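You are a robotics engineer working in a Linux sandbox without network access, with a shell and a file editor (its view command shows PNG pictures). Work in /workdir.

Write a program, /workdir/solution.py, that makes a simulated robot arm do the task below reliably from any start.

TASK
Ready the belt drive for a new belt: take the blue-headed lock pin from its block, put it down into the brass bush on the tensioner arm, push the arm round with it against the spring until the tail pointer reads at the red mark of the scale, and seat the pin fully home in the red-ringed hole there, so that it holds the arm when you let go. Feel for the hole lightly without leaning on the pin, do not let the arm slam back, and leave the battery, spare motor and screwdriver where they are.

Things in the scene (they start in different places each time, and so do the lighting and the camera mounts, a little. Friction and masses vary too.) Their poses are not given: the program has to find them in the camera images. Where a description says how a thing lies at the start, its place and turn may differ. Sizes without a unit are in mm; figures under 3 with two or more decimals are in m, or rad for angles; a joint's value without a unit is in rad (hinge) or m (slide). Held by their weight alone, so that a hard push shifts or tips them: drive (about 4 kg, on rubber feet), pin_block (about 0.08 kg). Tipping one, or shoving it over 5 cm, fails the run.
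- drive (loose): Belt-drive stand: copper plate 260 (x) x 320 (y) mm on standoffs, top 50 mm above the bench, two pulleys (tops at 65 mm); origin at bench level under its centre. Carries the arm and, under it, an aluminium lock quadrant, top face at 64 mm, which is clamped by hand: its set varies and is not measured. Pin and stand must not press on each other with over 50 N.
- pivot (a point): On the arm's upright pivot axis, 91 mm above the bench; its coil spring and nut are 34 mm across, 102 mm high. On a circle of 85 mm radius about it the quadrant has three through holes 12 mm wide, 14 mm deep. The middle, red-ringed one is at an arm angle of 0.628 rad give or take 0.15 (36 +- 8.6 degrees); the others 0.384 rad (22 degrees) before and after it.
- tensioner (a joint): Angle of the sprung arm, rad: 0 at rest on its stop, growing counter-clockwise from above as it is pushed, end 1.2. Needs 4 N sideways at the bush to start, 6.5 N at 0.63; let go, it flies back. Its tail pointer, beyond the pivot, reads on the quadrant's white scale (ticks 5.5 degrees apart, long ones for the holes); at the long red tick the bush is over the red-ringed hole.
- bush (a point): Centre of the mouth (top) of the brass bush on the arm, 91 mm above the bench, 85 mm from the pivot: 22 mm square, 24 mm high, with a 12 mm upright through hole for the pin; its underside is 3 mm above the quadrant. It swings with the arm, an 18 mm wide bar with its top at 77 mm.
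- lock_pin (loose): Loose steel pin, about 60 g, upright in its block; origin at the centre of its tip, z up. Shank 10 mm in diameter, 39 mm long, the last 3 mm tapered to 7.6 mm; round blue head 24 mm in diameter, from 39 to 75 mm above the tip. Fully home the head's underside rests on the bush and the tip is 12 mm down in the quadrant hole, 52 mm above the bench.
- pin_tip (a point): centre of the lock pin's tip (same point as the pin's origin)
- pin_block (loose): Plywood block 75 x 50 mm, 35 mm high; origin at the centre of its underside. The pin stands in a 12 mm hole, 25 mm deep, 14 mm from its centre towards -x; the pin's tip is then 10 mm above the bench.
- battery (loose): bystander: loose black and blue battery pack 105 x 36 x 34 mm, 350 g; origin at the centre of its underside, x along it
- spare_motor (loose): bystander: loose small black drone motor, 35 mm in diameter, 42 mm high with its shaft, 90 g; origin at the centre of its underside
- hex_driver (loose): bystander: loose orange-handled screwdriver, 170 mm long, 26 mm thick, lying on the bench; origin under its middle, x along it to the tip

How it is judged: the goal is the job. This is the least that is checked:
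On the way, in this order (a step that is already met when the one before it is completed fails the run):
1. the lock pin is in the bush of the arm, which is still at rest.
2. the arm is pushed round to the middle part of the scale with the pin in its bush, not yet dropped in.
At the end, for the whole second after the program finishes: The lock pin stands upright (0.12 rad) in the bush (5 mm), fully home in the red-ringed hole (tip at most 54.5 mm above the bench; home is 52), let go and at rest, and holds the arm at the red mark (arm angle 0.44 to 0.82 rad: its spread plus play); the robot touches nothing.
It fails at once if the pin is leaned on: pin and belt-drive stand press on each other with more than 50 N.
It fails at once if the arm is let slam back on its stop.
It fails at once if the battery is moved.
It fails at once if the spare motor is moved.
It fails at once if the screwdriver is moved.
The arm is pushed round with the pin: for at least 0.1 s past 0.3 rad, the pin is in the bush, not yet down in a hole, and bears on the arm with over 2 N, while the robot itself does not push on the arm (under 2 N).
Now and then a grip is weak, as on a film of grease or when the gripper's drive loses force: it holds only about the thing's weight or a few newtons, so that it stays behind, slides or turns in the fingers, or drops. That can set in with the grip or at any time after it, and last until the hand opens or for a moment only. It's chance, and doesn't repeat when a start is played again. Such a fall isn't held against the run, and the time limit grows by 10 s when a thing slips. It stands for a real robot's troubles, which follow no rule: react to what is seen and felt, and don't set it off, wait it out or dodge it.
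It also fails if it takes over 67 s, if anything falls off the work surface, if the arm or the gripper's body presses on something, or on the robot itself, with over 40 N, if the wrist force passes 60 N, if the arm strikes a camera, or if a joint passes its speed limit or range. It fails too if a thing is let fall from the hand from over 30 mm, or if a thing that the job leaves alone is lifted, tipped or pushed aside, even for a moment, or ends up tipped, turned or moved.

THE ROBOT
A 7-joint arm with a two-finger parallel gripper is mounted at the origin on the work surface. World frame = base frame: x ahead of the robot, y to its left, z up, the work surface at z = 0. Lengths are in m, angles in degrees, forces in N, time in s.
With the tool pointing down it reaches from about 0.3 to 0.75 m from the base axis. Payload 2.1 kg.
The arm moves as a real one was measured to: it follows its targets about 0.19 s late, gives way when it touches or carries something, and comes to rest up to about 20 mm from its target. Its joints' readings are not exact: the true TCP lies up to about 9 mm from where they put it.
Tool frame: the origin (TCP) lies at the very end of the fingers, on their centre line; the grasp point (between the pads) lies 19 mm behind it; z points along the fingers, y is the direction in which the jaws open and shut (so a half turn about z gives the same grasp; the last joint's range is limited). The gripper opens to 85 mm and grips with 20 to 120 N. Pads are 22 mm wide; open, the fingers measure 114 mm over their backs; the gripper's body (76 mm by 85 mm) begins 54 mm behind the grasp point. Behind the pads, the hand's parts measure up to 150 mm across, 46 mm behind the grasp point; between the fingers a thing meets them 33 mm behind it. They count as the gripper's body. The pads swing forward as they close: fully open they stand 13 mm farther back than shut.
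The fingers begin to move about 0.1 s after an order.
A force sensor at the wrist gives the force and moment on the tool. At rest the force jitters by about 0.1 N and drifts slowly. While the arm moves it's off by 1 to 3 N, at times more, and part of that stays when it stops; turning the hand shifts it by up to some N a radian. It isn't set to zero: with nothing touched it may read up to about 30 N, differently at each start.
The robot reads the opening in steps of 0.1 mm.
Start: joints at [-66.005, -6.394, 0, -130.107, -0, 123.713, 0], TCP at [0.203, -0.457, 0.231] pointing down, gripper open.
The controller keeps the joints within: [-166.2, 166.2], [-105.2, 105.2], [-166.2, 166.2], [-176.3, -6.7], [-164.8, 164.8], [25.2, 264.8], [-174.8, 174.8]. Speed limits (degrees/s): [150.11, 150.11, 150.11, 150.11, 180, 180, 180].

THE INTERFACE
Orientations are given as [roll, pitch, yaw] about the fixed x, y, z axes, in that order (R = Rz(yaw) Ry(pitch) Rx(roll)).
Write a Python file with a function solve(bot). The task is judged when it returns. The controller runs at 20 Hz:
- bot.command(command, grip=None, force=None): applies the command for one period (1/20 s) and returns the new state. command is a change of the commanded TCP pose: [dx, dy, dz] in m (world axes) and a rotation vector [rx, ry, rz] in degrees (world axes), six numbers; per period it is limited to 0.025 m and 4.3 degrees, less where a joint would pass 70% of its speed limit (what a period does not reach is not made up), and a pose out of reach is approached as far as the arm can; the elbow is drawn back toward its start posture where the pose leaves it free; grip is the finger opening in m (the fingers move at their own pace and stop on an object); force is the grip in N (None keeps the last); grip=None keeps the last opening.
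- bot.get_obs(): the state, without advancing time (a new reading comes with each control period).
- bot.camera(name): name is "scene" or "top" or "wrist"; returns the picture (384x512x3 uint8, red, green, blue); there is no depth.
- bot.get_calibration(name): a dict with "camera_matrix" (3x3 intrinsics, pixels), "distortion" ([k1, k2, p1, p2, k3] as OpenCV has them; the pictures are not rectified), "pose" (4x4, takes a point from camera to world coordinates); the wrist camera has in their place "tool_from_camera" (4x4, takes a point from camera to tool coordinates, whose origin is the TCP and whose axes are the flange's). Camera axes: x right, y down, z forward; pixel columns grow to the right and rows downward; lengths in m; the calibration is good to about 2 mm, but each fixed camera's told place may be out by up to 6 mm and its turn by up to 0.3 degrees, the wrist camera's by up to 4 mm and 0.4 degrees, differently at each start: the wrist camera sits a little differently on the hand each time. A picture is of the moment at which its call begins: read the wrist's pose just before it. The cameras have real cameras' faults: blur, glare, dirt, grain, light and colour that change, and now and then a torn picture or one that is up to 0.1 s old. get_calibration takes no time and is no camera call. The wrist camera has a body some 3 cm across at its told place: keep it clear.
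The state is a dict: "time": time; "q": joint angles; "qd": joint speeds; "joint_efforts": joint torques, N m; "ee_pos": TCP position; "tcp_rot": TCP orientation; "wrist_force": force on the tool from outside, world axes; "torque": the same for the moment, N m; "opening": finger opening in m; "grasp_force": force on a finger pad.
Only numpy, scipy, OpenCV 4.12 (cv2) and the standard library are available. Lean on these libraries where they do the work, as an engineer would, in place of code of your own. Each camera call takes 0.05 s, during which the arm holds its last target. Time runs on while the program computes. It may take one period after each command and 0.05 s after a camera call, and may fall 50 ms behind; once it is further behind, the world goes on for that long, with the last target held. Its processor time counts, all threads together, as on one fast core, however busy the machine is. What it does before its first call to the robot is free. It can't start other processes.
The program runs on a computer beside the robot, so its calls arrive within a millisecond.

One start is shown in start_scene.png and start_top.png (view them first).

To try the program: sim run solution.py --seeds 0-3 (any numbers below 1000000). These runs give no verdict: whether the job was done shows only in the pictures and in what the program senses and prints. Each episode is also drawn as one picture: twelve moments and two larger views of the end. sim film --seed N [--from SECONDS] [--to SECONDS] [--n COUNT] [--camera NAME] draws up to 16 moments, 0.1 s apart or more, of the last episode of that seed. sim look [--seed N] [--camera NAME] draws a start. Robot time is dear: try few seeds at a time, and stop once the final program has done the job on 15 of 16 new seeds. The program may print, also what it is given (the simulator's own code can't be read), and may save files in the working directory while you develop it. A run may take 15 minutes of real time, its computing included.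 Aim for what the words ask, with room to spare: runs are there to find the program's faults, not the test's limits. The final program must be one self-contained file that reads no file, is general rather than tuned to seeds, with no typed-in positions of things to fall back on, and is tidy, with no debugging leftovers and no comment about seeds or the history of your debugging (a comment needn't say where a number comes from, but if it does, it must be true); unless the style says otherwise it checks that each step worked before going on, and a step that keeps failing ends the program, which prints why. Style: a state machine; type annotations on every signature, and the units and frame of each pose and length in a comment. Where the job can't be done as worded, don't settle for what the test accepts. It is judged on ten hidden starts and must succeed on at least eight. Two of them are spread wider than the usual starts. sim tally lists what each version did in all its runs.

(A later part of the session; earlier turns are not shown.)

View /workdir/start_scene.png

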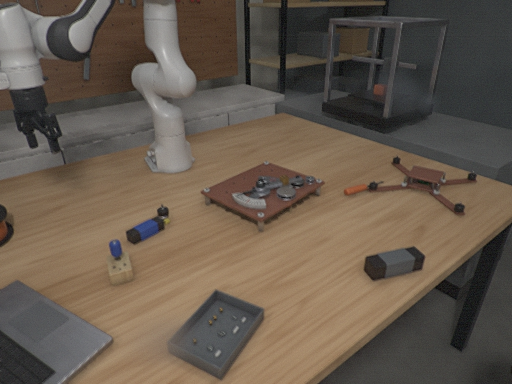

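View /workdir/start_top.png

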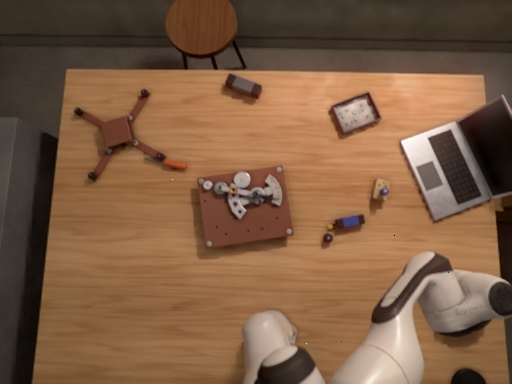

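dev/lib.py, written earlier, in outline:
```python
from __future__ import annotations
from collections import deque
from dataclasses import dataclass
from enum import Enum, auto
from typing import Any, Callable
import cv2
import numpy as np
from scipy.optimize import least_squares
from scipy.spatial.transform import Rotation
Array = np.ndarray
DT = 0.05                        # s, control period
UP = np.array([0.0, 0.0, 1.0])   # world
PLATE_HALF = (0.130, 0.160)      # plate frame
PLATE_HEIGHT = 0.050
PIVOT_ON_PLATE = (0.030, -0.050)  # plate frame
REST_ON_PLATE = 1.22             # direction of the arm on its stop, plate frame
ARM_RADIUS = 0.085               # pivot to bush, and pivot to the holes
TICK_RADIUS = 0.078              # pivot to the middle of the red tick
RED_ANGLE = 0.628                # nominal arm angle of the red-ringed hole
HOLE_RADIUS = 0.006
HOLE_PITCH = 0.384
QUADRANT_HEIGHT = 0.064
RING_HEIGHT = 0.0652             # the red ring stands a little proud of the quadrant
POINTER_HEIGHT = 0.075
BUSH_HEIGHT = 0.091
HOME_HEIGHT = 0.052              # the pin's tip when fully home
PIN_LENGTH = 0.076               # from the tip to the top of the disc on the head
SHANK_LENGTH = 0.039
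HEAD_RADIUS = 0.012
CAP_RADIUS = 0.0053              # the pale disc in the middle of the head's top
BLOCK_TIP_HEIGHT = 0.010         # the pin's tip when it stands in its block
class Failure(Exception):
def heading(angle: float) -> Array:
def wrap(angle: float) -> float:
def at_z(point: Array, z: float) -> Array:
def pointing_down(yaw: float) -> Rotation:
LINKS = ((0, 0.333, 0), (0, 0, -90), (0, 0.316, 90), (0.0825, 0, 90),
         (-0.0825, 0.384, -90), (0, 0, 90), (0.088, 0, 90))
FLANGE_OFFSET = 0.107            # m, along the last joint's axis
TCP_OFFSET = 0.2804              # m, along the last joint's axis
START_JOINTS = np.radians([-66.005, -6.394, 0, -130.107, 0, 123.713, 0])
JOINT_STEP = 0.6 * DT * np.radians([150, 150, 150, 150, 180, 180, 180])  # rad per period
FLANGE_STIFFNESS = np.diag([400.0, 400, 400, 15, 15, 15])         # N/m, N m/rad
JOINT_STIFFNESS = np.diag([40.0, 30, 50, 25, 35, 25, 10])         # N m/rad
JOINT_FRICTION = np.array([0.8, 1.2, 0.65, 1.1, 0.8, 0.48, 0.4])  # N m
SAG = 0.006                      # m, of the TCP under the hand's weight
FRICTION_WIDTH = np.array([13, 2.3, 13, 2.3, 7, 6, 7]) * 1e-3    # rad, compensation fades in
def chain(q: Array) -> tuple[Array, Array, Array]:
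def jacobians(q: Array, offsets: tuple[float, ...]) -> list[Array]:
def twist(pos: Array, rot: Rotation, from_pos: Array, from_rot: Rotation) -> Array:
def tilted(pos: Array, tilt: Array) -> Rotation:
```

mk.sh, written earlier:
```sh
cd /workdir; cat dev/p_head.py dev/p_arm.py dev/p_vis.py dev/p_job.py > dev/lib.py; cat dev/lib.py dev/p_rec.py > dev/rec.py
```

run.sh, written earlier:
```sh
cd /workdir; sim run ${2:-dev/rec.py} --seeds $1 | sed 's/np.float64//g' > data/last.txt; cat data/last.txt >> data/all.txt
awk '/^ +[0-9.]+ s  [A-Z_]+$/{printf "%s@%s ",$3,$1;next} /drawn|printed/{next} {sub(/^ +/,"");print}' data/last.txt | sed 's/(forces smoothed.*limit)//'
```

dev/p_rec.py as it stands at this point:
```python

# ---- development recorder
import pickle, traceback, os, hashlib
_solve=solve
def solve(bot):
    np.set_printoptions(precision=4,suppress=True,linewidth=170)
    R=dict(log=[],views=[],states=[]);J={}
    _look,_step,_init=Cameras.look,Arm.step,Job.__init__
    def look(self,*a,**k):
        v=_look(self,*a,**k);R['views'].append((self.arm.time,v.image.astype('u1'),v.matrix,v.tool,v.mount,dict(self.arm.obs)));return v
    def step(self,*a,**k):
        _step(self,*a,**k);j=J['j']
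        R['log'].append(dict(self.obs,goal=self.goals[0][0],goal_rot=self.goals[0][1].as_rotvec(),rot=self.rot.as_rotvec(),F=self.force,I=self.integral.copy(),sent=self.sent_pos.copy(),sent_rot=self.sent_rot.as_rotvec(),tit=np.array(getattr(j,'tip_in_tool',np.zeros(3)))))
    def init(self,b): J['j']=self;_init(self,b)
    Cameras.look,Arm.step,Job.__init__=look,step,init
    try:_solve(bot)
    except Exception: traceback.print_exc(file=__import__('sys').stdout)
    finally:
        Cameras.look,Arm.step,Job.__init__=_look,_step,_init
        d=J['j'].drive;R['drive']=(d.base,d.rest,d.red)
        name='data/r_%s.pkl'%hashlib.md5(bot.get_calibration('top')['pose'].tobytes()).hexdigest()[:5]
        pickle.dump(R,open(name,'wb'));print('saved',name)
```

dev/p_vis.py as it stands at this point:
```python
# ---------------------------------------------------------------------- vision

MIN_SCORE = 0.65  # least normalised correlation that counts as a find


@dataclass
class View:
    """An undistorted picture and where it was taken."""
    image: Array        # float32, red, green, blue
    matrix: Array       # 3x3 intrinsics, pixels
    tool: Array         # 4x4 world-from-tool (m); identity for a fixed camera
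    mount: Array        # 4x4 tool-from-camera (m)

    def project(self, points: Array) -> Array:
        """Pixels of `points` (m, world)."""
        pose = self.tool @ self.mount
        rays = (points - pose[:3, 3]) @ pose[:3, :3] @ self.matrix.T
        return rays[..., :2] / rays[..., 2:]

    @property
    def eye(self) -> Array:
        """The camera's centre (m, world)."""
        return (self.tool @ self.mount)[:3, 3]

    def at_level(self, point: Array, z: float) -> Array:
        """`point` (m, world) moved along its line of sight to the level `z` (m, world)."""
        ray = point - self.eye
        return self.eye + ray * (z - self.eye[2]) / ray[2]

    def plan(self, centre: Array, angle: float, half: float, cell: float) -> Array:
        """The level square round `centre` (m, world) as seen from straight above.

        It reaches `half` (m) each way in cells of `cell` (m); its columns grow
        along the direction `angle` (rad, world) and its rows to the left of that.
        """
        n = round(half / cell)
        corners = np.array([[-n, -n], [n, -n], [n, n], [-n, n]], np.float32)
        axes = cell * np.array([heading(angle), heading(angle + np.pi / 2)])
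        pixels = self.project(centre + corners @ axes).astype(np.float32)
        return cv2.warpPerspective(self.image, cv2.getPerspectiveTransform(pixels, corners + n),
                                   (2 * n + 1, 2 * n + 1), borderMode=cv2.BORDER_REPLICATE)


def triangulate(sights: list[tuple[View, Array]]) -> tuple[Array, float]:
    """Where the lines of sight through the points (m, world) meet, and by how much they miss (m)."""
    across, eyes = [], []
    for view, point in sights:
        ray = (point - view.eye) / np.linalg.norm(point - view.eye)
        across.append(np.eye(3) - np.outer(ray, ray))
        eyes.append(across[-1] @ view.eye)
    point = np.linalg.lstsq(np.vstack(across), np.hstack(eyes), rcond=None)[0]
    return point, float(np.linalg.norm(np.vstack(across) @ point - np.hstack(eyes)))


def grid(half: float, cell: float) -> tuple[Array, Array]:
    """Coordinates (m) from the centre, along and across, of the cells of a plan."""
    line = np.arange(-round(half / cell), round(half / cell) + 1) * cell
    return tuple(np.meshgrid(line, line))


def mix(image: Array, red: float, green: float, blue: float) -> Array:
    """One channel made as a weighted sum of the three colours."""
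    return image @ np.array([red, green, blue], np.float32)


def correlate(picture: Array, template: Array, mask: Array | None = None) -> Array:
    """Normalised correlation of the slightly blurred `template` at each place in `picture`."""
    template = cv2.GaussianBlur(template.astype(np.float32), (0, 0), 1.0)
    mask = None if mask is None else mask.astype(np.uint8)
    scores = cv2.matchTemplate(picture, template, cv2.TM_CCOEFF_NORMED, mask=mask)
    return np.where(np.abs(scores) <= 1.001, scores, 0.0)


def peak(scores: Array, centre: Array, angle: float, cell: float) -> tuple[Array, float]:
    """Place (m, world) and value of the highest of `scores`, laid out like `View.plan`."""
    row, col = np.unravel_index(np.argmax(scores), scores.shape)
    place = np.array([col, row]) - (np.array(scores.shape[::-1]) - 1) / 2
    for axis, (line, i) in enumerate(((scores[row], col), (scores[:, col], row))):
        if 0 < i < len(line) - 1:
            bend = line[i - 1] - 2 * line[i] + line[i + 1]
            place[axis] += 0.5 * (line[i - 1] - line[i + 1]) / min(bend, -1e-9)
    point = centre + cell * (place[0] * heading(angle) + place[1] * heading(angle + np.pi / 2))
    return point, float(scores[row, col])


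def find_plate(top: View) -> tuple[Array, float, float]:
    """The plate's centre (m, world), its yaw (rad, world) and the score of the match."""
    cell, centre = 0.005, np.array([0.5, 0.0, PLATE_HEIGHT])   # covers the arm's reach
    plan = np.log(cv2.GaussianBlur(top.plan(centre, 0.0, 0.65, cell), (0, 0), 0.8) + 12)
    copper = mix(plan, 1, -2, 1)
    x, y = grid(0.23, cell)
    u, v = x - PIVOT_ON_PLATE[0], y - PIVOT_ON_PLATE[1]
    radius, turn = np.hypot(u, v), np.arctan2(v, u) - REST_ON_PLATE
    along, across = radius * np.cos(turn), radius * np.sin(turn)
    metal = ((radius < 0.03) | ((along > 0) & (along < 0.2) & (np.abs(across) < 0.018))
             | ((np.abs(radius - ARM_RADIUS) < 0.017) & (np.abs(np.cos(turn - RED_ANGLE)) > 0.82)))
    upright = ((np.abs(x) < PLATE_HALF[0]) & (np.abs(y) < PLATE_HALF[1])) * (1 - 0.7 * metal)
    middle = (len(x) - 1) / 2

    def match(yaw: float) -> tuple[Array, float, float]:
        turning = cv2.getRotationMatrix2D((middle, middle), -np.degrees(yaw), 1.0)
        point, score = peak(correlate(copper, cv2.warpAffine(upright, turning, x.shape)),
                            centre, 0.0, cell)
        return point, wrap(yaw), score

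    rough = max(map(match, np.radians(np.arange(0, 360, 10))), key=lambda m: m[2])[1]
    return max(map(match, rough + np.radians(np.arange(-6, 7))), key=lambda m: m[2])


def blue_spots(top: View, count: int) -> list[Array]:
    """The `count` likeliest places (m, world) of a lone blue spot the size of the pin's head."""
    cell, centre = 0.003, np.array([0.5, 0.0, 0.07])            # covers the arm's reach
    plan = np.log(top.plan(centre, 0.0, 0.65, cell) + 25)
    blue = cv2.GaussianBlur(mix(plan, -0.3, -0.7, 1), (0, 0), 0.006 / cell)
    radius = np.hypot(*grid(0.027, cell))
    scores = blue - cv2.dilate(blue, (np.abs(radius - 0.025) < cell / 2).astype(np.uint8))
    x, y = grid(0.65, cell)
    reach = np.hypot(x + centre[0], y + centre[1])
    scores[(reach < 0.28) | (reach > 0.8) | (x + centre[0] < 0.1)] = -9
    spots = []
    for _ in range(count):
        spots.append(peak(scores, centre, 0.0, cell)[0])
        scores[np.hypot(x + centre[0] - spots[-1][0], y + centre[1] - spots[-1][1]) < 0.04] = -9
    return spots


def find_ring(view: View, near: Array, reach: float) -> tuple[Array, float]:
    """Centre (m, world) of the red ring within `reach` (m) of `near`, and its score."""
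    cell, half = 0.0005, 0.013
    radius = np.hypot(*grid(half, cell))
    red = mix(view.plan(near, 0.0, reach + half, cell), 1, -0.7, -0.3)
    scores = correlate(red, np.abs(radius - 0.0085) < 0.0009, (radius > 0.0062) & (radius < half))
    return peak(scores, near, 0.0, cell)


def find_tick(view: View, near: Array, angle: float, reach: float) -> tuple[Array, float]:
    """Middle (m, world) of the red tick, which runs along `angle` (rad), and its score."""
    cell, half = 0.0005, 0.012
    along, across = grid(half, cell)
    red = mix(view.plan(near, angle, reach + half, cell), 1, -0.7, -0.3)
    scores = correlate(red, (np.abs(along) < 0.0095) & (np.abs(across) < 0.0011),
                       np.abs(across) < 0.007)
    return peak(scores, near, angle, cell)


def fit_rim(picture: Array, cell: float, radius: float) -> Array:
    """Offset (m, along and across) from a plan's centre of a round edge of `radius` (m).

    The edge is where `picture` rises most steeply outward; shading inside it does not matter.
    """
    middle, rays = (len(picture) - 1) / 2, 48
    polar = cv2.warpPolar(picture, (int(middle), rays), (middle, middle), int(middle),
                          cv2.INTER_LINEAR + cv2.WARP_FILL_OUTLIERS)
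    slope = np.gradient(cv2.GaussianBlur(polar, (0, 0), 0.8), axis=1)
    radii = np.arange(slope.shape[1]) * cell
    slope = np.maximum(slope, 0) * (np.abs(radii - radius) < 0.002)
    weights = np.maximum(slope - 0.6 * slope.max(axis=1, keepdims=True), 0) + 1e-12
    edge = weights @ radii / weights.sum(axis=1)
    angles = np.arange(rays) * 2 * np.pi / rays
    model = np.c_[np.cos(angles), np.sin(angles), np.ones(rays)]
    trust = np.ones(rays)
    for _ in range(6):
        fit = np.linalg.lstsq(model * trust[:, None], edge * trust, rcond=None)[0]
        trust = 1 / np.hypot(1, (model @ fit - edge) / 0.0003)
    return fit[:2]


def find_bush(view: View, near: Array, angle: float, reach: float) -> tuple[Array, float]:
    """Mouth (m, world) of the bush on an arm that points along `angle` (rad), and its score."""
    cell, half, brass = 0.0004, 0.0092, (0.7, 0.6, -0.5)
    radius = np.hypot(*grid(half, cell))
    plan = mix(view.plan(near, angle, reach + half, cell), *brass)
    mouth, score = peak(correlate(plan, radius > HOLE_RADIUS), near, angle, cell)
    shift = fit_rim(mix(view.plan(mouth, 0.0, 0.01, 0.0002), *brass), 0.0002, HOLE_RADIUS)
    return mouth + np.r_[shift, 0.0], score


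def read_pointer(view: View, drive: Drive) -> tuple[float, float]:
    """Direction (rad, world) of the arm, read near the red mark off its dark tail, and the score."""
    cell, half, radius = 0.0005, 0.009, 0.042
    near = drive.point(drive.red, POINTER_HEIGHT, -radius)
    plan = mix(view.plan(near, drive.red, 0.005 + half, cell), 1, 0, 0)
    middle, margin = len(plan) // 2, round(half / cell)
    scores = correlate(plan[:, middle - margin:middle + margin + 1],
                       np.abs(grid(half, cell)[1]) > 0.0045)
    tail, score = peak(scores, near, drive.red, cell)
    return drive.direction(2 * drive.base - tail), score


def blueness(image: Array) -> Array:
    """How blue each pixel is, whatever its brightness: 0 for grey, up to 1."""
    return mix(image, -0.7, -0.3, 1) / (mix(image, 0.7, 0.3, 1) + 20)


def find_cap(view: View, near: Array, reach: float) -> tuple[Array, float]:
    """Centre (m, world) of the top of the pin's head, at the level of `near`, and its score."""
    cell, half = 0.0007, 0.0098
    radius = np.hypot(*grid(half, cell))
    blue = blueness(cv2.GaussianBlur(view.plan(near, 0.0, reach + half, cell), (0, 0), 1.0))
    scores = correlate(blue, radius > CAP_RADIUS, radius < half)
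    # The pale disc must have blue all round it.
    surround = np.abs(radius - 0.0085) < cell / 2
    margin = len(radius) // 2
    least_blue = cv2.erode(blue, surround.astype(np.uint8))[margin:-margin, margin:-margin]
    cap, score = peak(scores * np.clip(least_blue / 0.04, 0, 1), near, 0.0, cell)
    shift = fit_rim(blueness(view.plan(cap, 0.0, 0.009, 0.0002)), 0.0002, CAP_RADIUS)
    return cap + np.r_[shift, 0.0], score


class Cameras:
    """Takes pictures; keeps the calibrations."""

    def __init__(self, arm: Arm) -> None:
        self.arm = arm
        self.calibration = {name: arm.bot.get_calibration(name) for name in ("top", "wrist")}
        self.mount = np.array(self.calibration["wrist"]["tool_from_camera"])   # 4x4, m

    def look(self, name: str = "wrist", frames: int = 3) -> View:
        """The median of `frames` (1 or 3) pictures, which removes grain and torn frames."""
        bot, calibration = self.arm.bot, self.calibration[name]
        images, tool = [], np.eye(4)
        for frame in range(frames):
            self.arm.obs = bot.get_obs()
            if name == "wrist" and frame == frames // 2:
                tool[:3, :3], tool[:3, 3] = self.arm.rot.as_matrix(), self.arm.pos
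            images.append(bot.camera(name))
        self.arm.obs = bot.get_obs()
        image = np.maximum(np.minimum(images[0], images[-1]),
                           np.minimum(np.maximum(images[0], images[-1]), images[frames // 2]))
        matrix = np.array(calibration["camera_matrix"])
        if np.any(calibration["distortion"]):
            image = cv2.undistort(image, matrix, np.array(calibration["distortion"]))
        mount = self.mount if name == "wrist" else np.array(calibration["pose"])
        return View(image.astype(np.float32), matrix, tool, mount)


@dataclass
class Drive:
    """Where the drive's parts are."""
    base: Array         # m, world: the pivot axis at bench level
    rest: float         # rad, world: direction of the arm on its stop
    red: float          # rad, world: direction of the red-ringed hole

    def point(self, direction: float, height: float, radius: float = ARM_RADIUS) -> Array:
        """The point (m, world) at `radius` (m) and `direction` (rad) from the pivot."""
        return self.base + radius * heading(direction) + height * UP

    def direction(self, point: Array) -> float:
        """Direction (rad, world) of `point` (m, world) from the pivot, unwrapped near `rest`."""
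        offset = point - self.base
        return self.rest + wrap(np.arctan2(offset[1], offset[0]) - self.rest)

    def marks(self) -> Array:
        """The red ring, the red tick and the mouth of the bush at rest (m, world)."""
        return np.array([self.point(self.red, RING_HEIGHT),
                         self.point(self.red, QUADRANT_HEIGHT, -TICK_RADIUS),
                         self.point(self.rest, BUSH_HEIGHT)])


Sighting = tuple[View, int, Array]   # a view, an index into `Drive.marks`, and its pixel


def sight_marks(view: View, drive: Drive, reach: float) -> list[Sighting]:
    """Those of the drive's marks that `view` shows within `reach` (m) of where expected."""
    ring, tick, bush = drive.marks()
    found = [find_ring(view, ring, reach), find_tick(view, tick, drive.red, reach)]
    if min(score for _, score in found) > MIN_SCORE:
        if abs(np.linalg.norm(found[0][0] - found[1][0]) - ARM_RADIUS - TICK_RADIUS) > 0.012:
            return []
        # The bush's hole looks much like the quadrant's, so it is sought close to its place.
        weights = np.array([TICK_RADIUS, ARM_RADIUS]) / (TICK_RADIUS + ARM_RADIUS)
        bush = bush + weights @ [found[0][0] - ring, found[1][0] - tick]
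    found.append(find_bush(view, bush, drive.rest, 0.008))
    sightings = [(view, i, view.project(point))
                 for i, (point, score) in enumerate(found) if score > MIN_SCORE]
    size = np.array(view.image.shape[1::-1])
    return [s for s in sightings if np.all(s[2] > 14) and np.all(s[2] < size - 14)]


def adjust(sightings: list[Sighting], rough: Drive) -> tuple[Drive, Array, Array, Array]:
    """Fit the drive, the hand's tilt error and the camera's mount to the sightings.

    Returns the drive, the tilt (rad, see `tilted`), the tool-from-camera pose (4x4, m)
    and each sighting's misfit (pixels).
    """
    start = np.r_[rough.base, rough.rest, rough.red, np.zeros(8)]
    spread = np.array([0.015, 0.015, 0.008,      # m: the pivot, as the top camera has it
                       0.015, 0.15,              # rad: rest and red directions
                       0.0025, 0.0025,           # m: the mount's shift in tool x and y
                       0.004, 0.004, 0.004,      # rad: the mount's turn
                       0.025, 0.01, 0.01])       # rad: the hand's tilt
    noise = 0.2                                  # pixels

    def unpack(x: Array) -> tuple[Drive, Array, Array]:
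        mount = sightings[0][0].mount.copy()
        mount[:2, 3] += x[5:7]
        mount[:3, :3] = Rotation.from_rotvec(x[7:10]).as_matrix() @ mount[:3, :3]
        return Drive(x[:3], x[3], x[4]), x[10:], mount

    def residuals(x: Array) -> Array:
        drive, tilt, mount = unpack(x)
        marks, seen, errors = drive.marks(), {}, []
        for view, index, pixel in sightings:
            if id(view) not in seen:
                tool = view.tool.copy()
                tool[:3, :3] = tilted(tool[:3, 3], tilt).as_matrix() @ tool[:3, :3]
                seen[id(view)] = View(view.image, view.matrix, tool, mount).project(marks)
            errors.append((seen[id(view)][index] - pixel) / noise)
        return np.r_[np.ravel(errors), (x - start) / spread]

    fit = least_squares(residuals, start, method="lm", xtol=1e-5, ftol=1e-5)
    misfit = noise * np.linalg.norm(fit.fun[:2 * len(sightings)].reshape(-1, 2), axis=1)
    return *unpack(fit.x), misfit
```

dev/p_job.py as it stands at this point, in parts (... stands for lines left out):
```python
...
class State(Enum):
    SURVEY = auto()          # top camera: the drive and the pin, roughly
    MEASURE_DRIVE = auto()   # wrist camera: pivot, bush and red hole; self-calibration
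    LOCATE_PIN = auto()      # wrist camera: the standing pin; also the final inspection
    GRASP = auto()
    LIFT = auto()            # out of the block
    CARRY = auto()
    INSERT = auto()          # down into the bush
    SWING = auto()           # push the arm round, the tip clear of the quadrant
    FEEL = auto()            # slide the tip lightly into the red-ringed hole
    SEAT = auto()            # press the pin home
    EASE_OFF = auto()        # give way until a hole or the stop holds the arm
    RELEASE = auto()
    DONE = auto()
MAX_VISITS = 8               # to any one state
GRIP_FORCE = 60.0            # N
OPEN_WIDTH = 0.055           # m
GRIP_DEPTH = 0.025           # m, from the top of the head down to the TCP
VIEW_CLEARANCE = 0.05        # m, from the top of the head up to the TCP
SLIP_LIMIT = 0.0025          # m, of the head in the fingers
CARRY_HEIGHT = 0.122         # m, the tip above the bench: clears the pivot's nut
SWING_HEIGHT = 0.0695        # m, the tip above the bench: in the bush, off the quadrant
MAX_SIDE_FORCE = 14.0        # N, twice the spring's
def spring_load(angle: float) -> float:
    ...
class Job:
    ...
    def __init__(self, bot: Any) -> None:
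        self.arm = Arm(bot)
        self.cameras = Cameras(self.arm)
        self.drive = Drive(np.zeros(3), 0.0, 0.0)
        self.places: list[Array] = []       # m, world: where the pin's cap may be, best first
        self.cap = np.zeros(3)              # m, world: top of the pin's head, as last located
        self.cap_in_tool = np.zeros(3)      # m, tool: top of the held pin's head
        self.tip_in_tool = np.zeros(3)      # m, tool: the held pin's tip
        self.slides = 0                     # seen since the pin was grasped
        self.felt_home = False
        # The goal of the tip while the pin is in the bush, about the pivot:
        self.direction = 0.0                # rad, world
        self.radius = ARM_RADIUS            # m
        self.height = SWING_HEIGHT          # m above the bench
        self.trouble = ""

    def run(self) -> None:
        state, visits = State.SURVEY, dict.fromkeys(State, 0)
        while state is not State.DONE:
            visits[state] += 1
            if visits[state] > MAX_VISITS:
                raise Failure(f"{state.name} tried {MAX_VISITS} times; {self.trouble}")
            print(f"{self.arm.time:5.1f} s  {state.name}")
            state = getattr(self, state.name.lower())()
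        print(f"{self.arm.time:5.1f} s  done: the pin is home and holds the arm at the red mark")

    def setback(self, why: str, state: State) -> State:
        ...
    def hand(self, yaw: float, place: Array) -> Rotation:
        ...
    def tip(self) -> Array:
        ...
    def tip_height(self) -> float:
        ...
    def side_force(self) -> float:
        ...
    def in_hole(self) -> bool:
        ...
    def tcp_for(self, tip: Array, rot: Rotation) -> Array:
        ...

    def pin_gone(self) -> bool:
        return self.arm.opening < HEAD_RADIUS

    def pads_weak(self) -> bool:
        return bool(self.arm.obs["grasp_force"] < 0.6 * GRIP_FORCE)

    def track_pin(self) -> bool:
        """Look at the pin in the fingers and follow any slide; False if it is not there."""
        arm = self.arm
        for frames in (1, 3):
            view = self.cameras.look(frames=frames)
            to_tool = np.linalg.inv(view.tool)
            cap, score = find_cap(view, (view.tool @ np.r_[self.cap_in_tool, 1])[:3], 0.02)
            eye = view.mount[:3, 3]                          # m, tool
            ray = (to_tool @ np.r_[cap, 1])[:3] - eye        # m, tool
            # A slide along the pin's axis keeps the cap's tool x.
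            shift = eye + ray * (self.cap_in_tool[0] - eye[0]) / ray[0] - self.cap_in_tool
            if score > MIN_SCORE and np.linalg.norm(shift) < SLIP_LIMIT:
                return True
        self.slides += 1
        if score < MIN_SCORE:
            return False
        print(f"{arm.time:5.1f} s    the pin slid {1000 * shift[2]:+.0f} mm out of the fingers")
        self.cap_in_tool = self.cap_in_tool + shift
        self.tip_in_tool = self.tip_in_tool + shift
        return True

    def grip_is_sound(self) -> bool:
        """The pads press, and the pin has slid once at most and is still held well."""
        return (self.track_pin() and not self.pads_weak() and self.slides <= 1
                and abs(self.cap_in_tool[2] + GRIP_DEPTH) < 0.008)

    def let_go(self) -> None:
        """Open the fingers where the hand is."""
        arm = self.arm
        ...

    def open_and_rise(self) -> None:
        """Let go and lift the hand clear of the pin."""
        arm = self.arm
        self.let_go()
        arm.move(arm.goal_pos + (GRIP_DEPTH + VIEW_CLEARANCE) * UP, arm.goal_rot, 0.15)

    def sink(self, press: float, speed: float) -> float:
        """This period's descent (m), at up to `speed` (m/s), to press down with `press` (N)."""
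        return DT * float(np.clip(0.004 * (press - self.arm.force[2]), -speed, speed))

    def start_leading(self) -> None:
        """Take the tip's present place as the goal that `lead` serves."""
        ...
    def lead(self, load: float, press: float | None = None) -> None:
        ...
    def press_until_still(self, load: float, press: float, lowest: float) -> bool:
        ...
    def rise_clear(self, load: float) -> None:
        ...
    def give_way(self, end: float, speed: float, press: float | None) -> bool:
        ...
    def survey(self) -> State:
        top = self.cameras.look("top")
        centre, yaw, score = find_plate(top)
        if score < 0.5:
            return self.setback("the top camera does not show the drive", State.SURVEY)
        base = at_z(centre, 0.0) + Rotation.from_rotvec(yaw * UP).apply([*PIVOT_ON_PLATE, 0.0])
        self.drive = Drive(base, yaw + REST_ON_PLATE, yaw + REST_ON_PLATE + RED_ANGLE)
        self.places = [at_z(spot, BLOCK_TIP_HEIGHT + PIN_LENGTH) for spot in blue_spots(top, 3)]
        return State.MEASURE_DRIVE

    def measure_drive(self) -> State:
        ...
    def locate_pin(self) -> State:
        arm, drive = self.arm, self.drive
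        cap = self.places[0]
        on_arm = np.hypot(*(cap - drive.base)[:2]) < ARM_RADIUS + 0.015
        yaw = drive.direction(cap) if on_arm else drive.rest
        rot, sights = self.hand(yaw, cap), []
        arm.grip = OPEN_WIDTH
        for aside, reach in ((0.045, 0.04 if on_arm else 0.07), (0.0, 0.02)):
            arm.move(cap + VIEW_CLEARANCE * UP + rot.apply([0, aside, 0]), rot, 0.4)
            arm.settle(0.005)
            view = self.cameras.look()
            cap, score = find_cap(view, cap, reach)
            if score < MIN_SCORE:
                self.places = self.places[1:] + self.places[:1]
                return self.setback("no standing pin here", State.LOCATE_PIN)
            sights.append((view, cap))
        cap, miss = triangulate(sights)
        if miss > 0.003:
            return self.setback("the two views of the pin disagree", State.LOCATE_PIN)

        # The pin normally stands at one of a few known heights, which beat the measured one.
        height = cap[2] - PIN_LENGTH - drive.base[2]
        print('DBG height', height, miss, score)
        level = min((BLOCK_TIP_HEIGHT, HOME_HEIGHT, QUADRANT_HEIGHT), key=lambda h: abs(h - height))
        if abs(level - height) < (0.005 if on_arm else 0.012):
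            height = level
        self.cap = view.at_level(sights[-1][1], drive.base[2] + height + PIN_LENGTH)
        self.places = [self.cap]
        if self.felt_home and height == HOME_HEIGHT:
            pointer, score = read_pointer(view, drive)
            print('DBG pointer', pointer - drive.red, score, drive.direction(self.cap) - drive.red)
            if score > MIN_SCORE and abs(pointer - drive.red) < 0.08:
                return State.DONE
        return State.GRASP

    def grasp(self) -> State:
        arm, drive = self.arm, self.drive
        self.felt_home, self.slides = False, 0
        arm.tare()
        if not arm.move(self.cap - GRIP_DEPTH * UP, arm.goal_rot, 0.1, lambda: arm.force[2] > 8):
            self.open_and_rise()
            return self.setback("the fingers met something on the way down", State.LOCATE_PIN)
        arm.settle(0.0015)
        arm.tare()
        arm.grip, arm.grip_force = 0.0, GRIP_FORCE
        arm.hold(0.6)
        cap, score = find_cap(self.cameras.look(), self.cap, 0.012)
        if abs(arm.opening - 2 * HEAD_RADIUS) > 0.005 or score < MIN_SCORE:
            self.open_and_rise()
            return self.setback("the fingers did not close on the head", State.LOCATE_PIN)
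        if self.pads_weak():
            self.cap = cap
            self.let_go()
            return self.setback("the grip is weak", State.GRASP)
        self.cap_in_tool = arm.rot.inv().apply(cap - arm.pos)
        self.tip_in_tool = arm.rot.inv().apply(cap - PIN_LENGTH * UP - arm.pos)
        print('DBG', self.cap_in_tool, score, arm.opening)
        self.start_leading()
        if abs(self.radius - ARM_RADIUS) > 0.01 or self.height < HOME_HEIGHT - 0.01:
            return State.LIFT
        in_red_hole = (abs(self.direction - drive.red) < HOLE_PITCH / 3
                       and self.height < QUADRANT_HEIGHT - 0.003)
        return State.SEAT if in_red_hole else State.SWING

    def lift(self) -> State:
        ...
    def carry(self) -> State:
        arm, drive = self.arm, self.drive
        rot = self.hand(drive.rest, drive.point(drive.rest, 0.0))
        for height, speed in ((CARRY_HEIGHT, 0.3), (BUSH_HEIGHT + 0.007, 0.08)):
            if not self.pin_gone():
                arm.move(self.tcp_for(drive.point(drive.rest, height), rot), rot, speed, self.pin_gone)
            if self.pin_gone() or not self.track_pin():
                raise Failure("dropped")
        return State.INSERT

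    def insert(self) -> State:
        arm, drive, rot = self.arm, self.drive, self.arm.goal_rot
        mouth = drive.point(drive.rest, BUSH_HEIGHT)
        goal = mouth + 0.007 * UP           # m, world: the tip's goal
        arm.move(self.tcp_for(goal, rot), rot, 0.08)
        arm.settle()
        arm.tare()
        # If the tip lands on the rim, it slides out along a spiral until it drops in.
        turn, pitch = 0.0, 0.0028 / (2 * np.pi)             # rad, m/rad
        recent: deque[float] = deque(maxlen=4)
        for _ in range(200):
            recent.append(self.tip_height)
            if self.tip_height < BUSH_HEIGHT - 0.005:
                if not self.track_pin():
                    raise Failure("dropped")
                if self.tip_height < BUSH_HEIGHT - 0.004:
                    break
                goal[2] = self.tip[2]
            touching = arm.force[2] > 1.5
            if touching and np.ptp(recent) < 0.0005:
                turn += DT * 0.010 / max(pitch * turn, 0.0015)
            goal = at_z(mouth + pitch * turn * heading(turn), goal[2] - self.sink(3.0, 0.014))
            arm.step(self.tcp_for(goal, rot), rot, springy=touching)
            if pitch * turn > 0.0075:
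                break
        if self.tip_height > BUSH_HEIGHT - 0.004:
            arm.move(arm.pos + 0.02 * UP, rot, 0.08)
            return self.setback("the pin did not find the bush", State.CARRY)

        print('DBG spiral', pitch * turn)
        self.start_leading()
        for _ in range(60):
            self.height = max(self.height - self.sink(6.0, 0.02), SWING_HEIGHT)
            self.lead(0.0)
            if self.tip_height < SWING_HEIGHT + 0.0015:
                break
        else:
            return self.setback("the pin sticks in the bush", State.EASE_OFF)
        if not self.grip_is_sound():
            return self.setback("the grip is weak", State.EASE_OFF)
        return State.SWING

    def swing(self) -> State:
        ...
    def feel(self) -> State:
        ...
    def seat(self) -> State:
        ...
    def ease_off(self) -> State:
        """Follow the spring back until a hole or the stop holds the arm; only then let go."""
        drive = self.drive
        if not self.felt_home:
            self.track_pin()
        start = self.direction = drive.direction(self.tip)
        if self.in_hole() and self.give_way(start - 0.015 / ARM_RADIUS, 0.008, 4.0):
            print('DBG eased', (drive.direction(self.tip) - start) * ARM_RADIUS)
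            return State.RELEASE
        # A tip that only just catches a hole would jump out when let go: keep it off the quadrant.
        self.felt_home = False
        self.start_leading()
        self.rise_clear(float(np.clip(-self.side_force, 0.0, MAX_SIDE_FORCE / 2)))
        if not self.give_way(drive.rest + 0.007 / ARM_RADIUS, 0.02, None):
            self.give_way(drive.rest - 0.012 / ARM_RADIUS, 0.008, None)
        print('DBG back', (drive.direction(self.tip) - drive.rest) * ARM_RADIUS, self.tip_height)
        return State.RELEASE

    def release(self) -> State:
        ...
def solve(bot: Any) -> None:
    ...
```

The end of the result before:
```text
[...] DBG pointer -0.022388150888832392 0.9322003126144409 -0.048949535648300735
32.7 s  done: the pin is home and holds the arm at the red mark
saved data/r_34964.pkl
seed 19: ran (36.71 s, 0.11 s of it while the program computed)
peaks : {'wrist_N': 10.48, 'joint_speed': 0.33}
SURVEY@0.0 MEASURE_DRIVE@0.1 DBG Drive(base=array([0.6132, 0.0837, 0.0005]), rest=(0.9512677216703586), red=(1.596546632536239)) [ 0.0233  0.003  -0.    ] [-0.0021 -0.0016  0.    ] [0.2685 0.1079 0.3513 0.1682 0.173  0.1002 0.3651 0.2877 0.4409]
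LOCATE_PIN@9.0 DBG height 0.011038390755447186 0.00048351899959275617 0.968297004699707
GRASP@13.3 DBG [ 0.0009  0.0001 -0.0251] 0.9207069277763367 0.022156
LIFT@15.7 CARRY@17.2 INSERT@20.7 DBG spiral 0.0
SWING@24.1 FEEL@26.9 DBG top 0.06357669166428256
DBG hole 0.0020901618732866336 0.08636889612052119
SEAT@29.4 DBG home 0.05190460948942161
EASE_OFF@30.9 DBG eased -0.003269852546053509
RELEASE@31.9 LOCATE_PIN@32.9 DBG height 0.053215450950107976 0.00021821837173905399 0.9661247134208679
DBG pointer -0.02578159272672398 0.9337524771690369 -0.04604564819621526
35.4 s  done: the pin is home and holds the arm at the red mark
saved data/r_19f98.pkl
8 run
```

```bash
cd /workdir; n=$(ls -t data/r_*.pkl | xargs -n1 basename | sed 's/r_//;s/.pkl//' | head -8); echo $n; cat > dev/t8.py <<'E'
import sys;sys.path.insert(0,'dev')
from lib import *
import pickle,glob
np.set_printoptions(precision=2,suppress=True,linewidth=170)
out=[]
for f in sorted(glob.glob('data/r_*.pkl')):
    R=pickle.load(open(f,'rb'));sc=[]
    for v in R['views'][1:]:
        if abs(v[5]['opening']-.023)<.003:
            V=View(v[1].astype('f4'),*v[2:5]);p,s=find_cap(V,V.tool[:3,3]+.025*UP,.02);sc.append(s)
            if s<.78:
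                im=cv2.resize(v[1][190:290,222:322,::-1],None,fx=3,fy=3,interpolation=cv2.INTER_CUBIC);cv2.circle(im,tuple(np.int32((V.project(p)-[222,190]+.5)*3)),3,(0,0,255));cv2.putText(im,f'{f[7:12]} {v[0]:.1f} {s:.2f}',(3,15),0,.5,(0,255,0));out.append(im)
    print(f,np.array(sc))
while len(out)%5:out.append(out[0]*0)
cv2.imwrite('m.png',np.vstack([np.hstack(out[k:k+5]) for k in range(0,len(out),5)]))
E
python3 dev/t8.py
```

View /workdir/m.png

```text
19f98 34964 44034 44351 9a775 050f0 eb76a aa24b
data/r_050f0.pkl [0.92 0.91 0.92 0.91 0.91 0.91 0.72 0.77 0.78]
data/r_19f98.pkl [0.92 0.93 0.95 0.95 0.95 0.95 0.97 0.96 0.96]
data/r_331d4.pkl [0.86 0.89 0.91 0.91 0.89 0.88]
data/r_34964.pkl [0.85 0.85 0.9  0.92 0.93 0.92 0.92 0.93 0.94]
data/r_42bea.pkl [0.9  0.89 0.85 0.86 0.86 0.86 0.92 0.93 0.94 0.94 0.93 0.91 0.93 0.9  0.9  0.93 0.93]
data/r_44034.pkl [0.97 0.97 0.96 0.96 0.97 0.96 0.96 0.95 0.95]
data/r_44351.pkl [0.92 0.91 0.94 0.94 0.93 0.93 0.95 0.96 0.97]
data/r_5b903.pkl [0.84 0.85 0.87 0.87 0.92 0.91]
data/r_67577.pkl [0.9  0.89 0.92 0.92 0.93 0.92 0.89 0.89 0.9  0.9  0.9  0.89 0.9  0.9  0.9  0.9 ]
data/r_7f4e4.pkl [0.87 0.87 0.9  0.9  0.91 0.9  0.89 0.9 ]
data/r_9a775.pkl [0.93 0.94 0.93 0.93 0.94 0.94 0.95 0.95 0.95]
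data/r_aa24b.pkl [0.9  0.9  0.92 0.92 0.92 0.92 0.94 0.9  0.9  0.91 0.92 0.93 0.94 0.93 0.9  0.89 0.94 0.94 0.93 0.93]
data/r_ce56a.pkl [0.89 0.88 0.9 ]
data/r_d3d24.pkl [0.91 0.92 0.88 0.88 0.88 0.88]
data/r_e7b98.pkl [0.92 0.92 0.93 0.93 0.78 0.79]
data/r_e9ce5.pkl [0.93 0.93 0.96 0.96 0.95 0.95 0.92 0.93 0.93 0.93 0.93 0.93 0.93 0.91 0.9  0.92 0.92]
data/r_eb76a.pkl [0.92 0.92 0.92 0.93 0.93 0.93 0.95 0.96 0.95]
data/r_f1655.pkl [0.92 0.91 0.92 0.92 0.86 0.84]
data/r_f4646.pkl [0.88 0.88 0.83 0.83 0.84 0.83 0.82 0.81 0.81 0.9  0.9 ]
```

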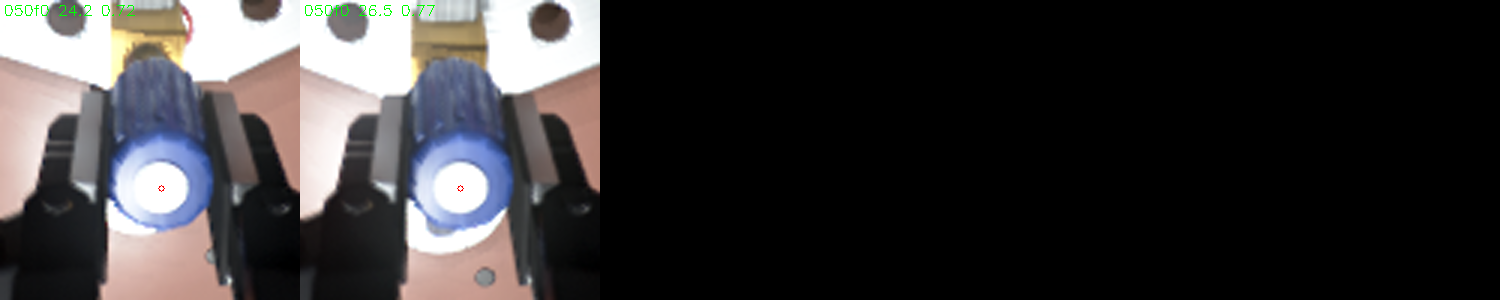

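```bash
cd /workdir; sed -i "s/        _step(self,\*a,\*\*k);j=J\['j'\]/        if self.time>LIMIT: raise Failure('dev limit')\n&/; s/^_solve=solve/LIMIT=66\n_solve=solve/" dev/p_rec.py; sh dev/mk.sh; sed 's/^LIMIT=66/LIMIT=24/' dev/rec.py > dev/rec2.py; sh dev/run.sh 17 dev/rec2.py | tail -3; python3 dev/t8.py >/dev/null
```

View /workdir/m.png

```text
EASE_OFF@23.6 stopped: dev limit
saved data/r_9503c.pkl
1 run
```

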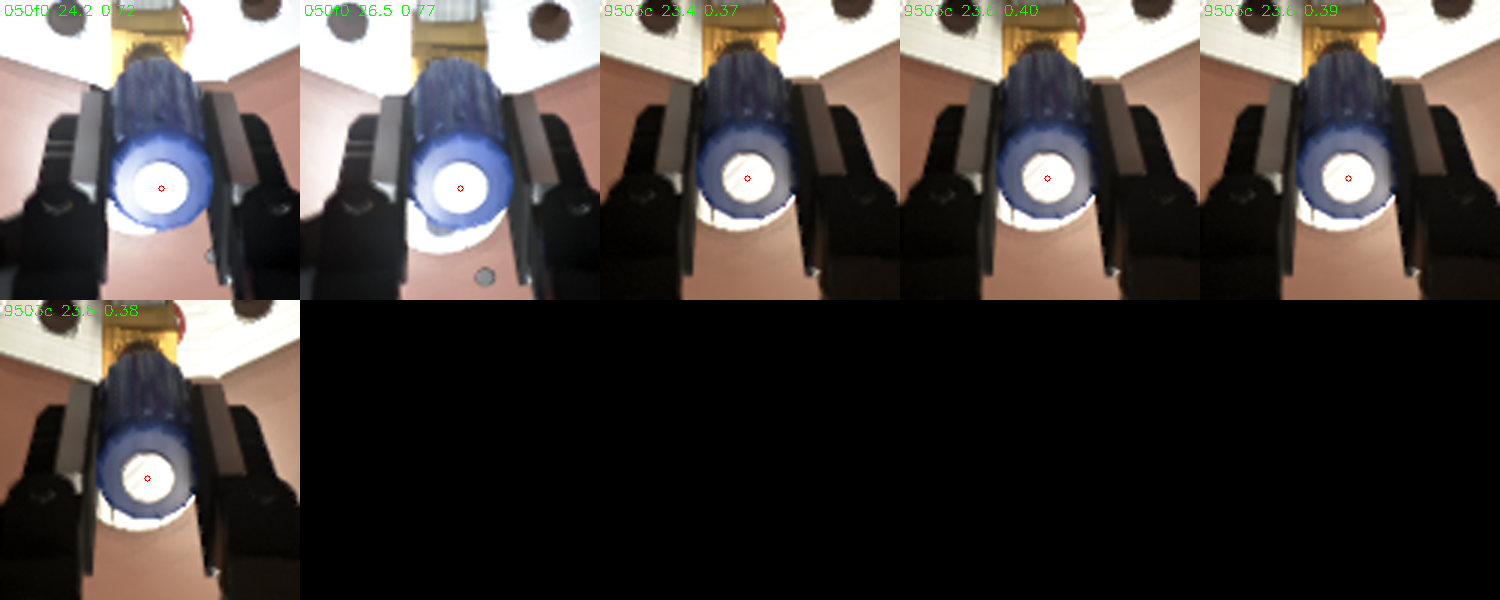

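```bash
cd /workdir; cat > dev/ed.py <<'E'
def sub(fn,pairs):
    s=open(fn).read()
    for a,b in pairs:
        assert a in s,a;s=s.replace(a,b)
    open(fn,'w').write(s)
def between(fn,a,b,new):
    s=open(fn).read();i=s.index(a);j=s.index(b,i);open(fn,'w').write(s[:i]+new+s[j:])
E
python3 - <<'E'
import sys;sys.path.insert(0,'dev')
from ed import *
V='dev/p_vis.py';J='dev/p_job.py'
between(V,'def find_cap','class Cameras','''def darkness(image: Array) -> Array:
    """Minus the red channel, in which the blue head is darkest."""
    return -image[..., 0]


def find_cap(view: View, near: Array, reach: float) -> tuple[Array, float]:
    """Centre (m, world) of the top of the pin's head, at the level of `near`, and its score.

    The disc on the head is told from its surround by colour or, in glare, by brightness.
    """
    cell, half = 0.0007, 0.0098
    radius = np.hypot(*grid(half, cell))
    plan = cv2.GaussianBlur(view.plan(near, 0.0, reach + half, cell), (0, 0), 1.0)
    blue, margin = blueness(plan), len(radius) // 2
    surround = (np.abs(radius - 0.0085) < cell / 2).astype(np.uint8)
    finds = []
    # By colour, the surround must be blue all round; by brightness, blue somewhere.
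    for channel, extreme, enough in ((blueness, cv2.erode, 0.04), (darkness, cv2.dilate, 0.12)):
        gate = np.clip(extreme(blue, surround)[margin:-margin, margin:-margin] / enough, 0, 1)
        scores = gate * correlate(channel(plan), radius > CAP_RADIUS, radius < half)
        cap, score = peak(scores, near, 0.0, cell)
        shift = fit_rim(channel(view.plan(cap, 0.0, 0.009, 0.0002)), 0.0002, CAP_RADIUS)
        finds.append((cap + np.r_[shift, 0.0], score))
        if score > 0.8:
            break
    return max(finds, key=lambda find: find[1])


''')
between(V,'def blue_spots','def find_ring','''def blue_spots(top: View) -> list[Array]:
    """Likely places (m, world) of a lone blue spot the size of the pin's head, best first."""
    cell, centre = 0.003, np.array([0.5, 0.0, 0.07])            # covers the arm's reach
    plan = np.log(top.plan(centre, 0.0, 0.65, cell) + 25)
    blue = cv2.GaussianBlur(mix(plan, -0.3, -0.7, 1), (0, 0), 0.006 / cell)
    radius = np.hypot(*grid(0.027, cell))
    scores = blue - cv2.dilate(blue, (np.abs(radius - 0.025) < cell / 2).astype(np.uint8))
    x, y = np.array(grid(0.65, cell)) + centre[:2, None, None]
    scores[(np.hypot(x, y) < 0.28) | (np.hypot(x, y) > 0.8) | (x < 0.1)] = -1
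    spots: list[Array] = []
    least = 0.5 * scores.max()
    while scores.max() > least and len(spots) < 3:
        spots.append(peak(scores, centre, 0.0, cell)[0])
        scores[np.hypot(x - spots[-1][0], y - spots[-1][1]) < 0.04] = -1
    return spots


''')
sub(J,[('''        if score < 0.5:
            return self.setback("the top camera does not show the drive", State.SURVEY)
''','''        self.places = [at_z(spot, BLOCK_TIP_HEIGHT + PIN_LENGTH) for spot in blue_spots(top)]
        if score < 0.5 or not self.places:
            return self.setback("the top camera does not show the drive and the pin", State.SURVEY)
'''),('''        self.places = [at_z(spot, BLOCK_TIP_HEIGHT + PIN_LENGTH) for spot in blue_spots(top, 3)]
''',''),
('''        state, visits = State.SURVEY, dict.fromkeys(State, 0)
''','''        state = State.SURVEY
'''),('visits[state]','self.visits[state]'),
('''        self.trouble = ""
''','''        self.visits = dict.fromkeys(State, 0)
        self.misses = 0                     # looks in a row that did not find the pin
        self.trouble = ""
'''),
('''        yaw = drive.direction(cap) if on_arm else drive.rest
        rot, sights = self.hand(yaw, cap), []
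''','''        # After a miss, another viewpoint gets round glare and dirt on the lens.
        yaw = (drive.direction(cap) if on_arm else drive.rest) - 0.3 * (self.misses % 3)
        rot, sights = self.hand(yaw, cap), []
'''),
('''                self.places = self.places[1:] + self.places[:1]
''','''                self.misses += 1
                if self.misses % 2 == 0:
                    self.places.append(self.places.pop(0))
'''),
('''        if miss > 0.003:
''','''        if miss > 0.003:
            self.misses += 1
'''),
('        self.places = [self.cap]\n','        self.places, self.misses = [self.cap], 0\n'),
('''        if abs(arm.opening - 2 * HEAD_RADIUS) > 0.005 or score < MIN_SCORE:
''','''        if score < MIN_SCORE:
            cap = self.cap
        if abs(arm.opening - 2 * HEAD_RADIUS) > 0.005:
'''),
('''            if self.pin_gone() or not self.track_pin():
                raise Failure("dropped")
''','''            if not self.track_pin():
                return self.lost_pin()
'''),
('''                    raise Failure("dropped")
''','''                    return self.lost_pin()
'''),
('''        print('DBG back',''','''        if drive.direction(self.tip) < drive.rest + 0.003 / ARM_RADIUS:
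            self.direction = drive.rest
            self.press_until_still(0.0, 2.5, HOME_HEIGHT - 0.003)      # set the pin down
        print('DBG back','''),
('''    def sink(self''','''    def lost_pin(self) -> State:
        """The pin has left the fingers: it can be standing only in the block or in the bush."""
        arm, drive = self.arm, self.drive
        for cap in (self.cap, drive.point(drive.rest, QUADRANT_HEIGHT + PIN_LENGTH)):
            if np.hypot(*(cap - arm.pos)[:2]) < 0.02:
                self.places = [cap]
                self.open_and_rise()
                return self.setback("the pin slid out of the fingers", State.LOCATE_PIN)
        raise Failure("the pin fell on the way, and a pin on its side cannot be stood up again")

    def sink(self'''),
])
between(J,'    def track_pin','    def grip_is_sound','''    def track_pin(self) -> bool:
        """Look at the pin in the fingers and follow any slide; False if it is gone.

        A pin that the fingers feel but the camera cannot make out is taken not to have moved.
        """
        for frames in (1, 3):
            view = self.cameras.look(frames=frames)
            cap, score = find_cap(view, (view.tool @ np.r_[self.cap_in_tool, 1])[:3], 0.02)
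            eye = view.mount[:3, 3]                                          # m, tool
            ray = np.linalg.solve(view.tool, np.r_[cap, 1])[:3] - eye        # m, tool
            # A slide along the pin's axis keeps the cap's tool x.
            shift = eye + ray * (self.cap_in_tool[0] - eye[0]) / ray[0] - self.cap_in_tool
            if score > MIN_SCORE and np.linalg.norm(shift) < SLIP_LIMIT:
                break
        else:
            if score > MIN_SCORE:
                print(f"{self.arm.time:5.1f} s    the pin slid {1000 * abs(shift[2]):.0f} mm "
                      f"{'down' if shift[2] > 0 else 'up'} in the fingers")
                self.slides += 1
                self.cap_in_tool = self.cap_in_tool + shift
                self.tip_in_tool = self.tip_in_tool + shift
        return not self.pin_gone()

''')
E
sh dev/mk.sh; sed -i 's/s<.78/s<.83/' dev/t8.py; python3 dev/t8.py | tr -d '\n' | cut -c1-2500; cat > dev/t9.py <<'E'
import sys;sys.path.insert(0,'dev')
from lib import *
import lib,pickle,glob
np.set_printoptions(precision=2,suppress=True,linewidth=170)
print()
for f in sorted(glob.glob('data/r_*.pkl')):
    R=pickle.load(open(f,'rb'));V=[View(v[1].astype('f4'),*v[2:5]) for v in R['views']];d=Drive(*R['drive']);m=d.marks()
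    sc=[[find_ring(v,m[0],.04)[1],find_tick(v,m[1],d.red,.04)[1],find_bush(v,m[2],d.rest,.008)[1]] for v in V[1:4]]
    # false-positive level of the cap finder where there is no pin
    fp=max([find_cap(V[2],d.point(a,.13),.04)[1] for a in (d.rest,d.red)]+[find_cap(V[5],at_z(V[5].tool[:3,3],.086)+.1*heading(a),.06)[1] for a in (0,1.5,3,4.5)])
    print(f[7:12],len(blue_spots(V[0])),np.ravel(sc),'fp',round(fp,2))
E
python3 dev/t9.py
```

```text
data/r_050f0.pkl [0.92 0.91 0.92 0.91 0.91 0.91 0.75 0.83 0.84]data/r_19f98.pkl [0.92 0.93 0.95 0.95 0.95 0.95 0.97 0.96 0.96]data/r_331d4.pkl [0.86 0.89 0.91 0.91 0.89 0.88]data/r_34964.pkl [0.85 0.85 0.9  0.92 0.93 0.92 0.92 0.93 0.94]data/r_42bea.pkl [0.9  0.89 0.85 0.86 0.86 0.86 0.92 0.93 0.94 0.94 0.93 0.91 0.93 0.9  0.9  0.93 0.93]data/r_44034.pkl [0.97 0.97 0.96 0.96 0.97 0.96 0.96 0.95 0.95]data/r_44351.pkl [0.92 0.91 0.94 0.94 0.93 0.93 0.95 0.96 0.97]data/r_5b903.pkl [0.84 0.85 0.87 0.87 0.92 0.91]data/r_67577.pkl [0.9  0.89 0.92 0.92 0.93 0.92 0.89 0.89 0.9  0.9  0.9  0.89 0.9  0.9  0.9  0.9 ]data/r_7f4e4.pkl [0.87 0.87 0.9  0.9  0.91 0.9  0.89 0.9 ]data/r_9503c.pkl [0.94 0.94 0.94 0.94 0.94 0.95 0.94 0.93 0.93 0.94]data/r_9a775.pkl [0.93 0.94 0.93 0.93 0.94 0.94 0.95 0.95 0.95]data/r_aa24b.pkl [0.9  0.9  0.92 0.92 0.92 0.92 0.94 0.9  0.9  0.91 0.92 0.93 0.94 0.93 0.9  0.89 0.94 0.94 0.93 0.93]data/r_ce56a.pkl [0.89 0.88 0.9 ]data/r_d3d24.pkl [0.91 0.92 0.88 0.88 0.88 0.88]data/r_e7b98.pkl [0.92 0.92 0.93 0.93 0.92 0.89]data/r_e9ce5.pkl [0.93 0.93 0.96 0.96 0.95 0.95 0.92 0.93 0.93 0.93 0.93 0.93 0.93 0.91 0.9  0.92 0.92]data/r_eb76a.pkl [0.92 0.92 0.92 0.93 0.93 0.93 0.95 0.96 0.95]data/r_f1655.pkl [0.92 0.91 0.92 0.92 0.86 0.84]data/r_f4646.pkl [0.88 0.88 0.83 0.83 0.84 0.83 0.82 0.81 0.81 0.9  0.9 ]

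050f0 2 [0.94 0.97 0.94 0.92 0.96 0.93 0.86 0.96 0.95] fp 0.43
19f98 3 [0.95 0.98 0.86 0.94 0.95 0.89 0.96 0.97 0.86] fp 0.56
331d4 2 [0.93 0.94 0.91 0.9  0.96 0.89 0.91 0.93 0.96] fp 0.65
34964 2 [0.95 0.97 0.9  0.95 0.97 0.9  0.95 0.97 0.92] fp 0.44
42bea 2 [0.94 0.97 0.9  0.94 0.97 0.89 0.95 0.95 0.9 ] fp 0.76
44034 2 [0.95 0.96 0.9  0.93 0.96 0.92 0.95 0.95 0.86] fp 0.51
44351 2 [0.94 0.95 0.93 0.93 0.97 0.94 0.94 0.96 0.92] fp 0.71
5b903 2 [0.95 0.95 0.92 0.95 0.96 0.92 0.95 0.95 0.9 ] fp 0.5
67577 2 [0.95 0.96 0.87 0.92 0.96 0.84 0.95 0.94 0.87] fp 0.46
7f4e4 1 [0.96 0.93 0.89 0.94 0.94 0.82 0.96 0.94 0.88] fp 0.66
9503c 1 [0.97 0.98 0.9  0.94 0.97 0.9  0.94 0.97 0.91] fp -0.0
9a775 1 [0.94 0.95 0.85 0.94 0.96 0.88 0.96 0.96 0.87] fp 0.6
aa24b 1 [0.94 0.96 0.92 0.94 0.95 0.93 0.95 0.96 0.95] fp 0.47
ce56a 2 [0.95 0.95 0.79 0.93 0.95 0.84 0.94 0.85 0.81] fp 0.49
d3d24 2 [0.97 0.97 0.92 0.95 0.97 0.92 0.96 0.96 0.94] fp 0.47
e7b98 1 [0.95 0.95 0.86 0.94 0.97 0.87 0.94 0.95 0.85] fp 0.58
e9ce5 3 [0.94 0.95 0.91 0.94 0.95 0.89 0.95 0.95 0.84] fp 0.62
eb76a 2 [0.94 0.96 0.94 0.94 0.96 0.93 0.95 0.96 0.81] fp 0.82
f1655 2 [0.95 0.96 0.89 0.91 0.95 0.91 0.94 0.95 0.86] fp 0.68
f4646 1 [0.94 0.97 0.9  0.95 0.97 0.89 0.95 0.95 0.9 ] fp 0.58
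```

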